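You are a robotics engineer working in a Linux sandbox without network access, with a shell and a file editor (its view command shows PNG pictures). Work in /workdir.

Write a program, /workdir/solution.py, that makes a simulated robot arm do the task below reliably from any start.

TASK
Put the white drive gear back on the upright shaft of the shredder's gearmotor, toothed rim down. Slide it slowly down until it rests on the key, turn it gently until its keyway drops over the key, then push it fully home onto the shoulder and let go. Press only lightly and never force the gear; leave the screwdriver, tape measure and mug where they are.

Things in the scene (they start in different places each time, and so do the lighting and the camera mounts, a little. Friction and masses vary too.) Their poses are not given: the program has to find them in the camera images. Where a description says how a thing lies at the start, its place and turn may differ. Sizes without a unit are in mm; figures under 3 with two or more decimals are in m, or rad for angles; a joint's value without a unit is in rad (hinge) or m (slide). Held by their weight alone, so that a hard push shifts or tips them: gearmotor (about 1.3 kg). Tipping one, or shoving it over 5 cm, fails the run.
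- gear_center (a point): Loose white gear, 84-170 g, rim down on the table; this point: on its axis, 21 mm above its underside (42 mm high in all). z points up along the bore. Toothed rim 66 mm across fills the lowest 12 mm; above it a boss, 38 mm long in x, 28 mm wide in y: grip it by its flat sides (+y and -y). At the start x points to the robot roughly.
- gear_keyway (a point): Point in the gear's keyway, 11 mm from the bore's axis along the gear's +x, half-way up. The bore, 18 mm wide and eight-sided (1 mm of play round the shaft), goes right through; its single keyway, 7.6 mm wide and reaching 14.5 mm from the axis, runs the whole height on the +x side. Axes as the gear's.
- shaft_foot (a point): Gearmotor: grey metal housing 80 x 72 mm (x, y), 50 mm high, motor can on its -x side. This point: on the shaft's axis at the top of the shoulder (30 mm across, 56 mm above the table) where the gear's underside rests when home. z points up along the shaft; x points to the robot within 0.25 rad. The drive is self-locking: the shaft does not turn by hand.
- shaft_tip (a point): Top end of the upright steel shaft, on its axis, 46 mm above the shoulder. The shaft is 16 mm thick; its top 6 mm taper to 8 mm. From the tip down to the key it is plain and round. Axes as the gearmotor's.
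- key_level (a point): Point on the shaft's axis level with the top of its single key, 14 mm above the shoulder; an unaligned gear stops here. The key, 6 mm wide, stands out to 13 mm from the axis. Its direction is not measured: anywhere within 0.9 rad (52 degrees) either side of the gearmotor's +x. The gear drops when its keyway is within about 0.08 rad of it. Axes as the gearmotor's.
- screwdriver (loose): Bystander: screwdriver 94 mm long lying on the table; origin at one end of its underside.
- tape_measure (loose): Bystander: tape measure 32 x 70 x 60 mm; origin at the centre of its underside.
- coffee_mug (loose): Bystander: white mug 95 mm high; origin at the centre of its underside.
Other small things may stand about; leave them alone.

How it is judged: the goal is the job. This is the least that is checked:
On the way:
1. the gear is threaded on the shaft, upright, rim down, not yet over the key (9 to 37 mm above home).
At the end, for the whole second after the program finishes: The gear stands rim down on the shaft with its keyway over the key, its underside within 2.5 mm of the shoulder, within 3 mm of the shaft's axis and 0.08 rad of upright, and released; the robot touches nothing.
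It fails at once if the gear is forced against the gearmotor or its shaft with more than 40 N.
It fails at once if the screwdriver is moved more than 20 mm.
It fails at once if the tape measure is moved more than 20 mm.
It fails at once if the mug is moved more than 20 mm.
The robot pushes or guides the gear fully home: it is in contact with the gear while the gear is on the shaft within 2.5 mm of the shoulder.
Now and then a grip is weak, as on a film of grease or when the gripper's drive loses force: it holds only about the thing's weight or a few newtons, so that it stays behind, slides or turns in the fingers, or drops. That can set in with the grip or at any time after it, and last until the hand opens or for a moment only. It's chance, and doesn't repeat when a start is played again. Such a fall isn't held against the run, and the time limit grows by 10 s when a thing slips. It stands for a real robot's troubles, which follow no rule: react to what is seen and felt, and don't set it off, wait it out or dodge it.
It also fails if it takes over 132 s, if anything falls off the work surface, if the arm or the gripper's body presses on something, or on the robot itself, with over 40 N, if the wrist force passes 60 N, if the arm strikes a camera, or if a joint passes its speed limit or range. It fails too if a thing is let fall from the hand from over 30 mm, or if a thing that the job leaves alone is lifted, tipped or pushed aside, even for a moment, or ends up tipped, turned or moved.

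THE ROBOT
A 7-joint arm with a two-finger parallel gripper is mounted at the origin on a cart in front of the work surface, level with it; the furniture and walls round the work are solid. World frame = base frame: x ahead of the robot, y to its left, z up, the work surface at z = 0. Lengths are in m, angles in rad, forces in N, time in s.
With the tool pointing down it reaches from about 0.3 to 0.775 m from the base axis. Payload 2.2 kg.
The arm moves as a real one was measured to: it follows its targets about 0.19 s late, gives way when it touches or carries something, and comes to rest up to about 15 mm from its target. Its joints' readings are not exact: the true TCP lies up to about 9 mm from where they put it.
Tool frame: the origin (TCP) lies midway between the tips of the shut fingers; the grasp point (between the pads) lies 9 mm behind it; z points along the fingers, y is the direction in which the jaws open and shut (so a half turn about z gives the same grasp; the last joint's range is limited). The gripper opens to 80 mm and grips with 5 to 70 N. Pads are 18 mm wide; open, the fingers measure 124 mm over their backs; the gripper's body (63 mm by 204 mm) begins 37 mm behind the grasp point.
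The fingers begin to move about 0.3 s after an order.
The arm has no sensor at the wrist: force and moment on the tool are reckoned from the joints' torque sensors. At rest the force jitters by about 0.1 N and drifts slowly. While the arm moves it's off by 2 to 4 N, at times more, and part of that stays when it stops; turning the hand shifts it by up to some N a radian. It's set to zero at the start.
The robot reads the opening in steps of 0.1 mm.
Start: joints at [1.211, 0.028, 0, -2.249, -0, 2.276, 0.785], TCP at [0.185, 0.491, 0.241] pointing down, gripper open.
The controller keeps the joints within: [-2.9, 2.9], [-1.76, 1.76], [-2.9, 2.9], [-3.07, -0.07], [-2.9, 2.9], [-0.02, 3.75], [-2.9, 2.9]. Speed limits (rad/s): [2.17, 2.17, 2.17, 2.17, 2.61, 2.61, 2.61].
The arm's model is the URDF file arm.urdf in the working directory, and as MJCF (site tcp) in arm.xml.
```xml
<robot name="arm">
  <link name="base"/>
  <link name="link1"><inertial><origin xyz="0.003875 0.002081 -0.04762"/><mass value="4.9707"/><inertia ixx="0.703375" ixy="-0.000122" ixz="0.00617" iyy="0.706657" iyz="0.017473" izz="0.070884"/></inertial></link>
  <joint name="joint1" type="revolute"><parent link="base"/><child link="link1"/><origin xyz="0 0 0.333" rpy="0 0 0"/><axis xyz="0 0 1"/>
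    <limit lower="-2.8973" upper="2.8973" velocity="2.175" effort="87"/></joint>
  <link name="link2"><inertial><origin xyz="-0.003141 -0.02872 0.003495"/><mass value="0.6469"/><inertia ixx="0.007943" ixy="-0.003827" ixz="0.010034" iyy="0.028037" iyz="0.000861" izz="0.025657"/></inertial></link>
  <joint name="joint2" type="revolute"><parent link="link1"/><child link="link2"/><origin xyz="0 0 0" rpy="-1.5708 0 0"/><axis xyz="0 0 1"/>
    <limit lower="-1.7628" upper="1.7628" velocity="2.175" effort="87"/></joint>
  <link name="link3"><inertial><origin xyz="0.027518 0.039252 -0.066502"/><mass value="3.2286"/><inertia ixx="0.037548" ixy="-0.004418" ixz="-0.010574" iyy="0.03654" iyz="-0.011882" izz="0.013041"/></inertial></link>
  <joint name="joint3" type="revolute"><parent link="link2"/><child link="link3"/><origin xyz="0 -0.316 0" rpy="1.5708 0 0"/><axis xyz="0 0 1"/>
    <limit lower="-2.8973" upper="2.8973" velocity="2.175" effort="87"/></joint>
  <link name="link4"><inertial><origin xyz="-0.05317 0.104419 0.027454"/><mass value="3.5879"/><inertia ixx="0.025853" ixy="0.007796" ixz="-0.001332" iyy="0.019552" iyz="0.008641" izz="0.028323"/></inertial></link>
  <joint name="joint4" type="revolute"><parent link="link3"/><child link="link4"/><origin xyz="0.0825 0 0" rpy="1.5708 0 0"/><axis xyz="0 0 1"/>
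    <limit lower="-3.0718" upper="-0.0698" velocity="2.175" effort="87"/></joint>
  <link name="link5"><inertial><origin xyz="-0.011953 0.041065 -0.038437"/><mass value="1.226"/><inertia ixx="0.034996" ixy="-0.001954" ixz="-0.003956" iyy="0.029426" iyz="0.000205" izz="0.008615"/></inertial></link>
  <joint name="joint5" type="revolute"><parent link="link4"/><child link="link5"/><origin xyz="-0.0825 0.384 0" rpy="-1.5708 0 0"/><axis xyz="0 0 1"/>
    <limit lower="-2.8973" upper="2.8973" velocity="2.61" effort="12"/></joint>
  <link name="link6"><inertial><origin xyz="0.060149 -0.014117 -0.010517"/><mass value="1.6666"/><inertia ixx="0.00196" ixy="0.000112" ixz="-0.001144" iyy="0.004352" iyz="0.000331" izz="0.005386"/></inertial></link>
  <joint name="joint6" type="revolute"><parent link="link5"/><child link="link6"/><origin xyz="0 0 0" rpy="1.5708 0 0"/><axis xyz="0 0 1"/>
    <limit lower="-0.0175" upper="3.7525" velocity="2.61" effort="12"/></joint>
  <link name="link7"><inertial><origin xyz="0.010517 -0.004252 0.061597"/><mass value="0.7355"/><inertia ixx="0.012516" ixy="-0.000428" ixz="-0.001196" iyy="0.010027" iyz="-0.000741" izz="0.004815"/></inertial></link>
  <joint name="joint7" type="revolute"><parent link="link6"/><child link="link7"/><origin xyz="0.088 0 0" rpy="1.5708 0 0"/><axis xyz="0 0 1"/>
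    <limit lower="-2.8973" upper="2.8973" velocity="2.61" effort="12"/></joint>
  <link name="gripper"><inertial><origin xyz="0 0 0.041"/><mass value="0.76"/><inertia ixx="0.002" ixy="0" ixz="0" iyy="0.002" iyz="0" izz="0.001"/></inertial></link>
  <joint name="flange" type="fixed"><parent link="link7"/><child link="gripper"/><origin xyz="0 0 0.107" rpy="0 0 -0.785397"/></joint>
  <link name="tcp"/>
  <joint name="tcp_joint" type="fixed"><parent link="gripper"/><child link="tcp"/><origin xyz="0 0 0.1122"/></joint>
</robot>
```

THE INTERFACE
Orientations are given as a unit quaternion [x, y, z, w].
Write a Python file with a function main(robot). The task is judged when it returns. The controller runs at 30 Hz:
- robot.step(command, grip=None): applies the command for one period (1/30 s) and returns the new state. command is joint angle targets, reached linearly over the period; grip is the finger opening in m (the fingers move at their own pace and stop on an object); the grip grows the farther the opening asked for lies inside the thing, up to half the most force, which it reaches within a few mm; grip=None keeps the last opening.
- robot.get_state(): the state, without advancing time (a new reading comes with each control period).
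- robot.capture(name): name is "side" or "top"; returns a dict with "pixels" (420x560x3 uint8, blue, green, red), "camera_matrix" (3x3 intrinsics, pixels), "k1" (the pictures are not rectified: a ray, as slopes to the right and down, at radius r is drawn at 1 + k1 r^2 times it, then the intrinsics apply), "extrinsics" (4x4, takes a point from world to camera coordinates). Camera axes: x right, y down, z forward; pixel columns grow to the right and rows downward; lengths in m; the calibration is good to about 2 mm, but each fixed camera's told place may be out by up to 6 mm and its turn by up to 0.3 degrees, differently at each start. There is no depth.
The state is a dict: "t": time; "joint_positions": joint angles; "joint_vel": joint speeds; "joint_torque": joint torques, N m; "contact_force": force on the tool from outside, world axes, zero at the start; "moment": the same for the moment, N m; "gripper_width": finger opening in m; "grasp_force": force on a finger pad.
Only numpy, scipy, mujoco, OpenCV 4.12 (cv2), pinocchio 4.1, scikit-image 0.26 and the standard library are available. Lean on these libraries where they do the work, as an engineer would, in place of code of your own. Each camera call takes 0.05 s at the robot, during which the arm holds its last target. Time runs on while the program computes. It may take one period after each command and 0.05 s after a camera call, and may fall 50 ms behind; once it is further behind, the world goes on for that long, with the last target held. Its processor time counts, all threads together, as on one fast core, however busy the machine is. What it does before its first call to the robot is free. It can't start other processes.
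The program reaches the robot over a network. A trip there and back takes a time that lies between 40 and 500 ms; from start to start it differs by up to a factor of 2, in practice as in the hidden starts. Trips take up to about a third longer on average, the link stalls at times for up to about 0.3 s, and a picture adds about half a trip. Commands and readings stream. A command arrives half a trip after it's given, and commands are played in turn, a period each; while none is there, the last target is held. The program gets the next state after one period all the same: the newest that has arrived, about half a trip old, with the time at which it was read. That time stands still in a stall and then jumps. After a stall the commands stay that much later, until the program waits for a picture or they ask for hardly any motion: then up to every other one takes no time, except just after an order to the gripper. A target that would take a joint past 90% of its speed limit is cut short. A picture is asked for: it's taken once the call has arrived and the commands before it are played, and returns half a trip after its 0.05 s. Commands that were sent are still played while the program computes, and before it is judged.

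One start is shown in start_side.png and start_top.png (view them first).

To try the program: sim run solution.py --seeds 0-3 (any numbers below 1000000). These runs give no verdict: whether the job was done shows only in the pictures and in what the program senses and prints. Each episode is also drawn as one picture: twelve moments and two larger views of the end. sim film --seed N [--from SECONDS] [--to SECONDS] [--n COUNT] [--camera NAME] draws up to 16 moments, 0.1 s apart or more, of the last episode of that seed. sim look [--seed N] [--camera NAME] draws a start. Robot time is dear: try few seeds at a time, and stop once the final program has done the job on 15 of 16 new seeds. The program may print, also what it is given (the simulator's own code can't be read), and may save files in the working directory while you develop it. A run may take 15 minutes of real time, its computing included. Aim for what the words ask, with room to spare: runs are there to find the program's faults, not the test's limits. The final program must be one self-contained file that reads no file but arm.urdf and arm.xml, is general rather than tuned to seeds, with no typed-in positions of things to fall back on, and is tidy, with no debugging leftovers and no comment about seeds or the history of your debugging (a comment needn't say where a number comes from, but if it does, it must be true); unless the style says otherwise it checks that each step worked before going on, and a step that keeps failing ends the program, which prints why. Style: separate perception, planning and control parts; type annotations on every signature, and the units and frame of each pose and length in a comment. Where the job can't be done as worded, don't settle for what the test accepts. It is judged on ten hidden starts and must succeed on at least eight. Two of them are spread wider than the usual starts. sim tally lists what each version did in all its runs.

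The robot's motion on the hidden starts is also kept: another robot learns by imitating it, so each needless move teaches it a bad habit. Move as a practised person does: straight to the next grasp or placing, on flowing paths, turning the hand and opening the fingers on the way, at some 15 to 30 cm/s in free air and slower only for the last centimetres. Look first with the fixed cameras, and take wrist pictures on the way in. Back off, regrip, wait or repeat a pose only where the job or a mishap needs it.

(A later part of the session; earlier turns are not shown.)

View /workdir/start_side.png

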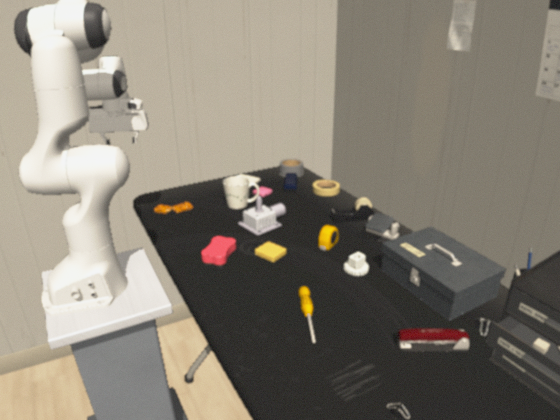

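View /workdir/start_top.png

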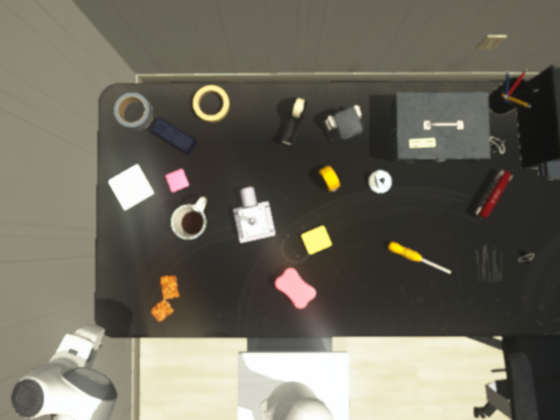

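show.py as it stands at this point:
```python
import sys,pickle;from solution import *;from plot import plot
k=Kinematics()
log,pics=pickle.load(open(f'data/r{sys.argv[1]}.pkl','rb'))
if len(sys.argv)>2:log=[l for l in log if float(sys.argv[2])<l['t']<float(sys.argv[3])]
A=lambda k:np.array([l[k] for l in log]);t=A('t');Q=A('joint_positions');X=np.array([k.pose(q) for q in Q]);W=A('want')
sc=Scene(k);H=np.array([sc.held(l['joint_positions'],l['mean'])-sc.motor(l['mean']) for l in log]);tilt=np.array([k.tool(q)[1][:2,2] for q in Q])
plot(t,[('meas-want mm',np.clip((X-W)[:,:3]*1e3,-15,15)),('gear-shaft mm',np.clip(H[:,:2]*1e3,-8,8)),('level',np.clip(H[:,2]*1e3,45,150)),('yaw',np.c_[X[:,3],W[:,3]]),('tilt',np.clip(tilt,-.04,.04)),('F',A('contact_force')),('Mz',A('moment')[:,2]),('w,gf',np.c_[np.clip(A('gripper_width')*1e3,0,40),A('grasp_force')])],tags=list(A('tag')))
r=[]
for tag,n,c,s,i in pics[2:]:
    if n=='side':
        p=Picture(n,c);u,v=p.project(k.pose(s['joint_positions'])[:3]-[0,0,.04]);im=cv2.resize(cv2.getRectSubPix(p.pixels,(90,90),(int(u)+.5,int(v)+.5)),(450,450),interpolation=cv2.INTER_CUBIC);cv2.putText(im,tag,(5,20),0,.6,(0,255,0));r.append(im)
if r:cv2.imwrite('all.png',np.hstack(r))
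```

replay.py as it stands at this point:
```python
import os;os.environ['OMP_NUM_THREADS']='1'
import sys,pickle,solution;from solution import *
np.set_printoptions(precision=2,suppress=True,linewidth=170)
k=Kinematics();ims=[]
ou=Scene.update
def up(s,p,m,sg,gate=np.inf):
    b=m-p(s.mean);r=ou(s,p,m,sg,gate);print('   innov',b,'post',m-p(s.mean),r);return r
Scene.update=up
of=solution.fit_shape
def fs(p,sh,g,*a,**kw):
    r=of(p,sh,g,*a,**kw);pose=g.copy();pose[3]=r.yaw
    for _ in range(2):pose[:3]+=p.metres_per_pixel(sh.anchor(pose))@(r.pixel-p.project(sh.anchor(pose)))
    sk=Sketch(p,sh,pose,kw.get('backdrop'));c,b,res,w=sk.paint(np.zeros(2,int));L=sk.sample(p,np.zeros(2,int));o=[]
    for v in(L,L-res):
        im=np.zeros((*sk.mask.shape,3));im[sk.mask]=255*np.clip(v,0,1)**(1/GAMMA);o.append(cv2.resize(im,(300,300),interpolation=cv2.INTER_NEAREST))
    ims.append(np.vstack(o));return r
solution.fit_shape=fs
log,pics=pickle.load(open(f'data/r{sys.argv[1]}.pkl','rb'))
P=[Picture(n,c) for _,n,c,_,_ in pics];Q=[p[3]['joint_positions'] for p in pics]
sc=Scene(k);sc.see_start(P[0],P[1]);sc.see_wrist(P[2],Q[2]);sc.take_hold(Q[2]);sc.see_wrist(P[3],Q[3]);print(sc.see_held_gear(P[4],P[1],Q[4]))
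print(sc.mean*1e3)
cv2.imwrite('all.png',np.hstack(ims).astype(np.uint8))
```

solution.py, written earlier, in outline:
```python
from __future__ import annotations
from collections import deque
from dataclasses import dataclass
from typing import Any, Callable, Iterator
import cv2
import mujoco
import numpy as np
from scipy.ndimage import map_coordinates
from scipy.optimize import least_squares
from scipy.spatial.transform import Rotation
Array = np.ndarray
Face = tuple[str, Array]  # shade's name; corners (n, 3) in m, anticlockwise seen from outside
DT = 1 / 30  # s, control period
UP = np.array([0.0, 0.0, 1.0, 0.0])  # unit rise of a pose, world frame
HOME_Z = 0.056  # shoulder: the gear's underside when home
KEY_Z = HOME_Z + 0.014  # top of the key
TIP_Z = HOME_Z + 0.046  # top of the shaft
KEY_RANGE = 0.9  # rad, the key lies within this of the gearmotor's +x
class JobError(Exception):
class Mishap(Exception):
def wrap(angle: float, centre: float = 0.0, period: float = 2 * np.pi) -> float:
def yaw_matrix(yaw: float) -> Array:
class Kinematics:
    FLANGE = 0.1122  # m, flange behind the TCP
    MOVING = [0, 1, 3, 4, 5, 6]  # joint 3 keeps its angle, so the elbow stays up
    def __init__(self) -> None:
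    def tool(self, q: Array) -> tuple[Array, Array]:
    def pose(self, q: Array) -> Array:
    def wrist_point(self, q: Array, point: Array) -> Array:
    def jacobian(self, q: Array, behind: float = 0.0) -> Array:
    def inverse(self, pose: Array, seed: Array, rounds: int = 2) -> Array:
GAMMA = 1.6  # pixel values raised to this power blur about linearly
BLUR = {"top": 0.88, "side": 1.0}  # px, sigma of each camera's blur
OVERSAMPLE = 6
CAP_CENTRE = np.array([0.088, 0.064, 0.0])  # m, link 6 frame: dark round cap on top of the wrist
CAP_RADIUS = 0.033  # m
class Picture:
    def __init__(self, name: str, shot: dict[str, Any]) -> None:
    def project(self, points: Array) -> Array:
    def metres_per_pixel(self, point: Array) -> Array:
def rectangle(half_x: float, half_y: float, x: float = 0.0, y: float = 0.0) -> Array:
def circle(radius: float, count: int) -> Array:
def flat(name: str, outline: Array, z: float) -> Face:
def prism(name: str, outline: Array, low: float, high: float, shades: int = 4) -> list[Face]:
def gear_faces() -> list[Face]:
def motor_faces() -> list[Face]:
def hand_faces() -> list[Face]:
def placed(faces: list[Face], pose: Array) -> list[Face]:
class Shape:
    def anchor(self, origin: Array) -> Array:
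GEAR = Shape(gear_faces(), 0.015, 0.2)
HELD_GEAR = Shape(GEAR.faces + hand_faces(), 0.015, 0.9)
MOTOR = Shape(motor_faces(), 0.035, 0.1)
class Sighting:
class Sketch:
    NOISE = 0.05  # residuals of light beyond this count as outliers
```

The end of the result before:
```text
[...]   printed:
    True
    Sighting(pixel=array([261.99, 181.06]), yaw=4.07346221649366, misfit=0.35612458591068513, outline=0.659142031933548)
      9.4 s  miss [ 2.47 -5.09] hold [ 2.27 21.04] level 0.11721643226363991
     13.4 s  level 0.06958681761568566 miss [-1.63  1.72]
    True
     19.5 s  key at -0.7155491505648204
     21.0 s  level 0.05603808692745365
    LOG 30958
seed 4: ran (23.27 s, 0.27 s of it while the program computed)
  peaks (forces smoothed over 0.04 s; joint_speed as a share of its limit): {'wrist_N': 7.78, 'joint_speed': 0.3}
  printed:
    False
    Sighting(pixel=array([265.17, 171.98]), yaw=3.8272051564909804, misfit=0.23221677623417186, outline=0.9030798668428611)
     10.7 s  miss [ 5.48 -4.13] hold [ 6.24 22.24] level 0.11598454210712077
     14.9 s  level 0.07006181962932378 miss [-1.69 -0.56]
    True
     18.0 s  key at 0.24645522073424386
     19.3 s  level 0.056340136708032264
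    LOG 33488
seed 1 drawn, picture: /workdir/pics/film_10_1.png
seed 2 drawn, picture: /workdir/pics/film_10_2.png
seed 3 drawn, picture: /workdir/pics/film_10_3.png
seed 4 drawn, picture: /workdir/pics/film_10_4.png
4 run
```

```bash
cd /workdir; python show.py 41138 8 30; cp plot.png p1.png; cp all.png s1.png; python show.py 29607 8 30; cp all.png s2.png;cp plot.png p2.png;  python show.py 30958;cp all.png s3.png; python show.py 33488; cp all.png s4.png; python -c "
import cv2,numpy as np
a=[cv2.imread(f's{i}.png') for i in (1,2,3,4)];cv2.imwrite('all.png',np.vstack([np.hstack(a[:2]),np.hstack(a[2:])]))"
```

View /workdir/p1.png

View /workdir/p2.png

View /workdir/all.png

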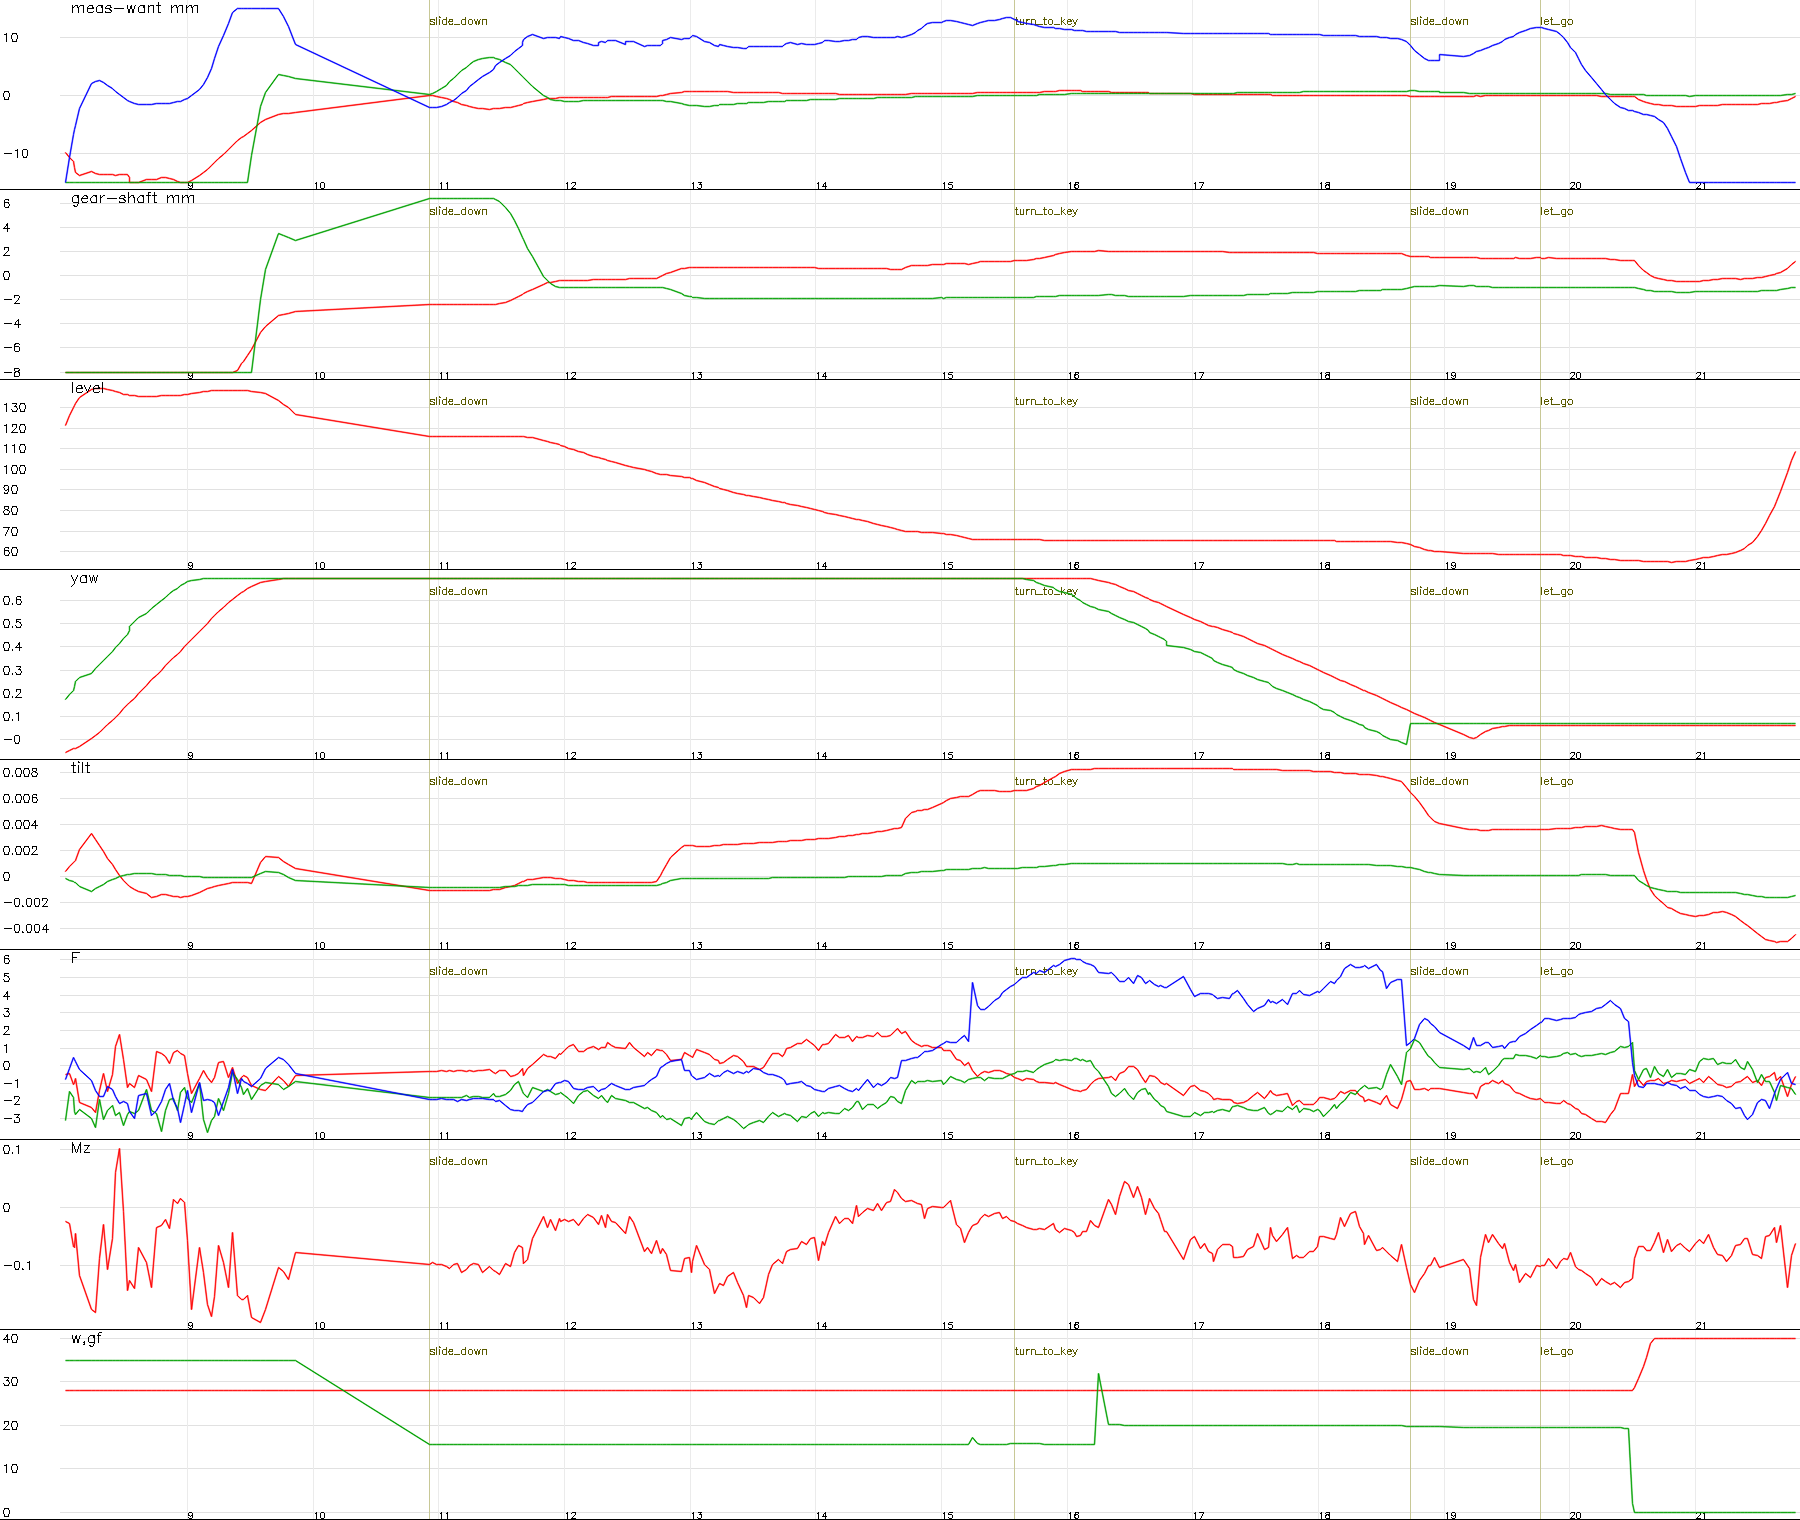

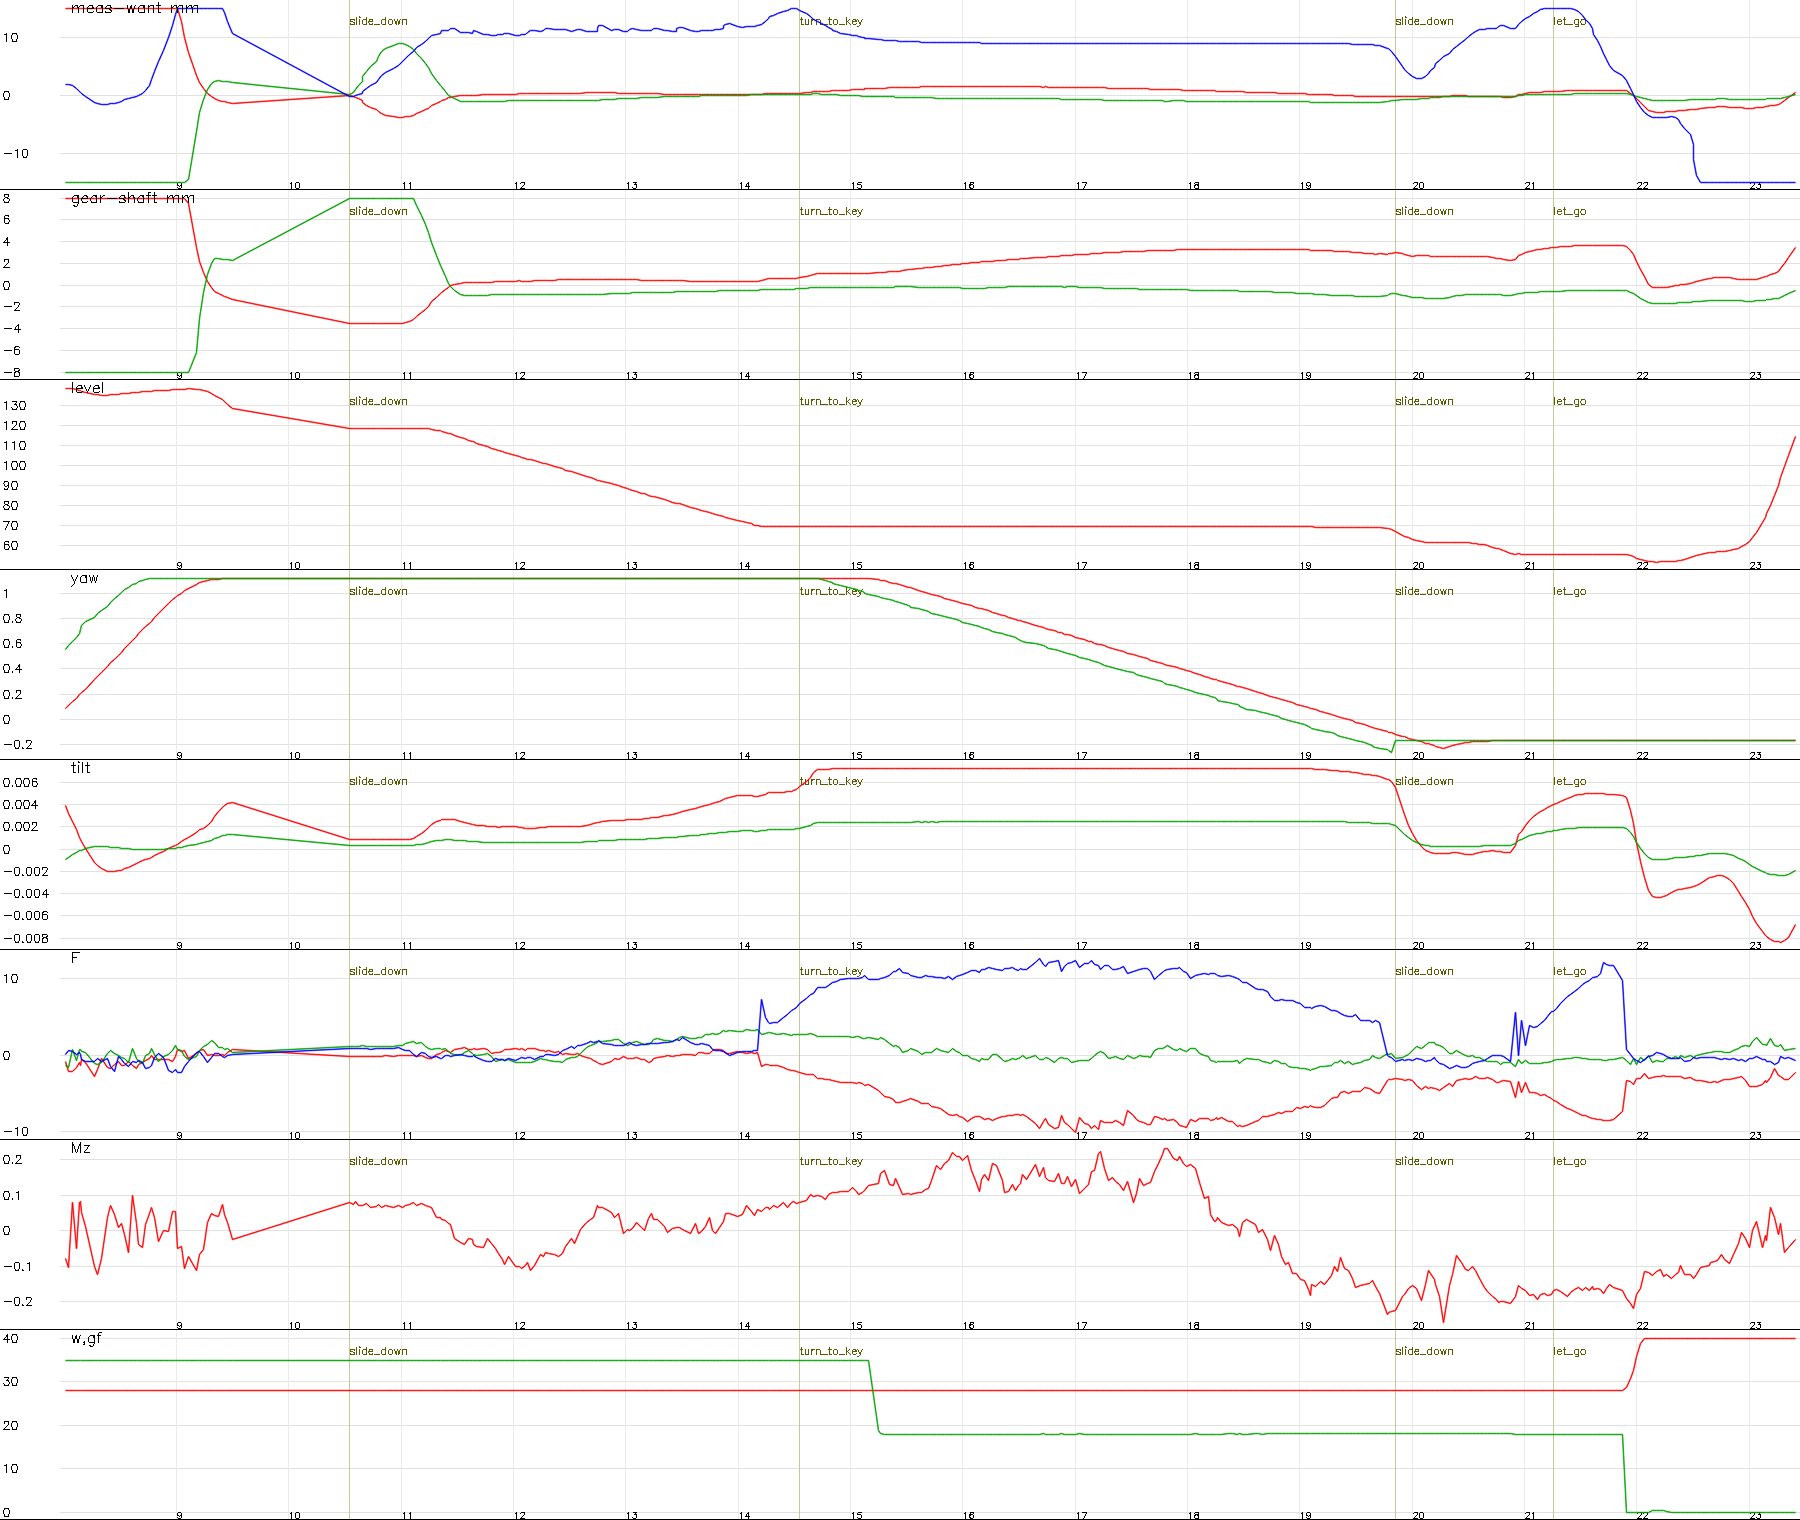

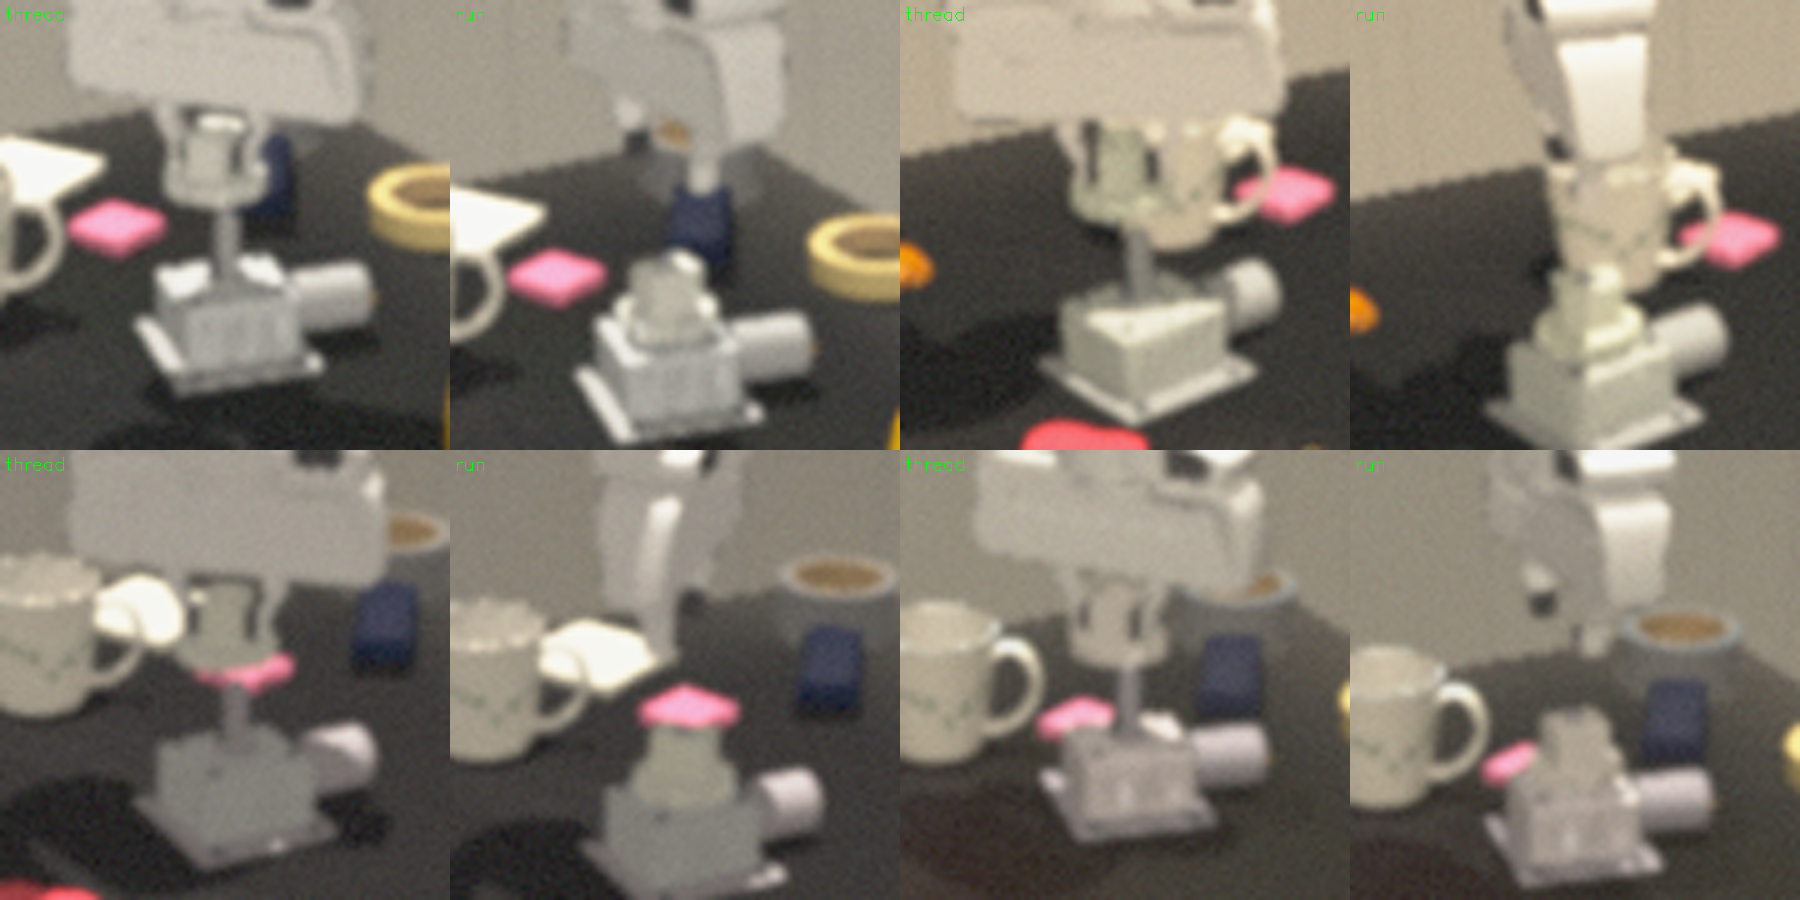

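```bash
cd /workdir; for r in 29607 41138 30958 33488; do python replay.py $r | grep innov | tail -7; echo; cp all.png r$r.png; done; python - <<'E'
import cv2,numpy as np,pickle
from solution import *
k=Kinematics();o=[]
for r in (29607,41138,30958,33488,36076):
  log,pics=pickle.load(open(f'data/r{r}.pkl','rb'));c=[]
  for p in pics[2:4]:
    P=Picture('top',p[2]);e=k.wrist_point(p[3]['joint_positions'],CAP_CENTRE);uv=P.project(e);f=find_cap(P,e);print(r,None if f is None else f-uv)
    c.append(cv2.resize(cv2.getRectSubPix(P.pixels,(50,50),tuple(uv)),(300,300),interpolation=cv2.INTER_CUBIC))
  o.append(np.vstack(c))
cv2.imwrite('all.png',np.vstack([np.hstack(o)]+[cv2.imread(f'r{r}.png') for r in (29607,30958)]))
E
```

View /workdir/all.png

```text
   innov [-42.59  13.06] post [-0.  0.] True
   innov [3.55 2.19] post [0.08 0.08] True
   innov [ 75.35 -37.27] post [ 0. -0.] True
   innov [ 0.4  -0.11] post [ 0.07 -0.04] True
   innov [0.   0.02] post [0. 0.] True
   innov [-0.39 -0.13] post [-0.01 -0.  ] True
   innov [-1.94 -1.54] post [-0.34 -0.41] True

   innov [-40.37 -57.74] post [-0. -0.] True
   innov [-1.55 -1.1 ] post [-0.03 -0.04] True
   innov [ 91.58 -45.66] post [ 0. -0.] True
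   innov [ 0.02 -0.35] post [ 0.01 -0.08] True
   innov [0.   0.02] post [0. 0.] True
   innov [-1.59 -1.91] post [-0.03 -0.05] True
   innov [-1.3  -0.92] post [-0.44 -0.38] True

   innov [0.53 1.01] post [0.01 0.04] True
   innov [ 38.09 -31.76] post [ 0. -0.] True
   innov [-0.63 -0.81] post [-0.16 -0.28] True
   innov [ 1.85 -0.19] post [ 0.03 -0.01] True
   innov [0.   0.02] post [0. 0.] True
   innov [-0.49 -0.3 ] post [-0.11 -0.07] True
   innov [-1.08 -0.37] post [-0.39 -0.18] True

   innov [-70.01 -45.56] post [-0. -0.] True
   innov [0.88 1.03] post [0.02 0.04] True
   innov [ 70.46 -50.09] post [ 0. -0.] True
   innov [ 1.16 -0.24] post [ 0.21 -0.09] True
   innov [0.79 2.03] post [0.   0.06] True
   innov [0.01 0.02] post [0. 0.] True
   innov [-1.42 -0.88] post [-0.37 -0.52] True

29607 None
29607 [-2.53679906  1.61499224]
41138 None
41138 [-0.31814009 -2.31927865]
30958 [2.47501831 0.08052965]
30958 [ 1.98407492 -0.42996655]
33488 [-0.47539935  3.06548384]
33488 None
36076 [ 0.81669396 -1.00905733]
36076 [ 0.29667629 -2.09927346]
```

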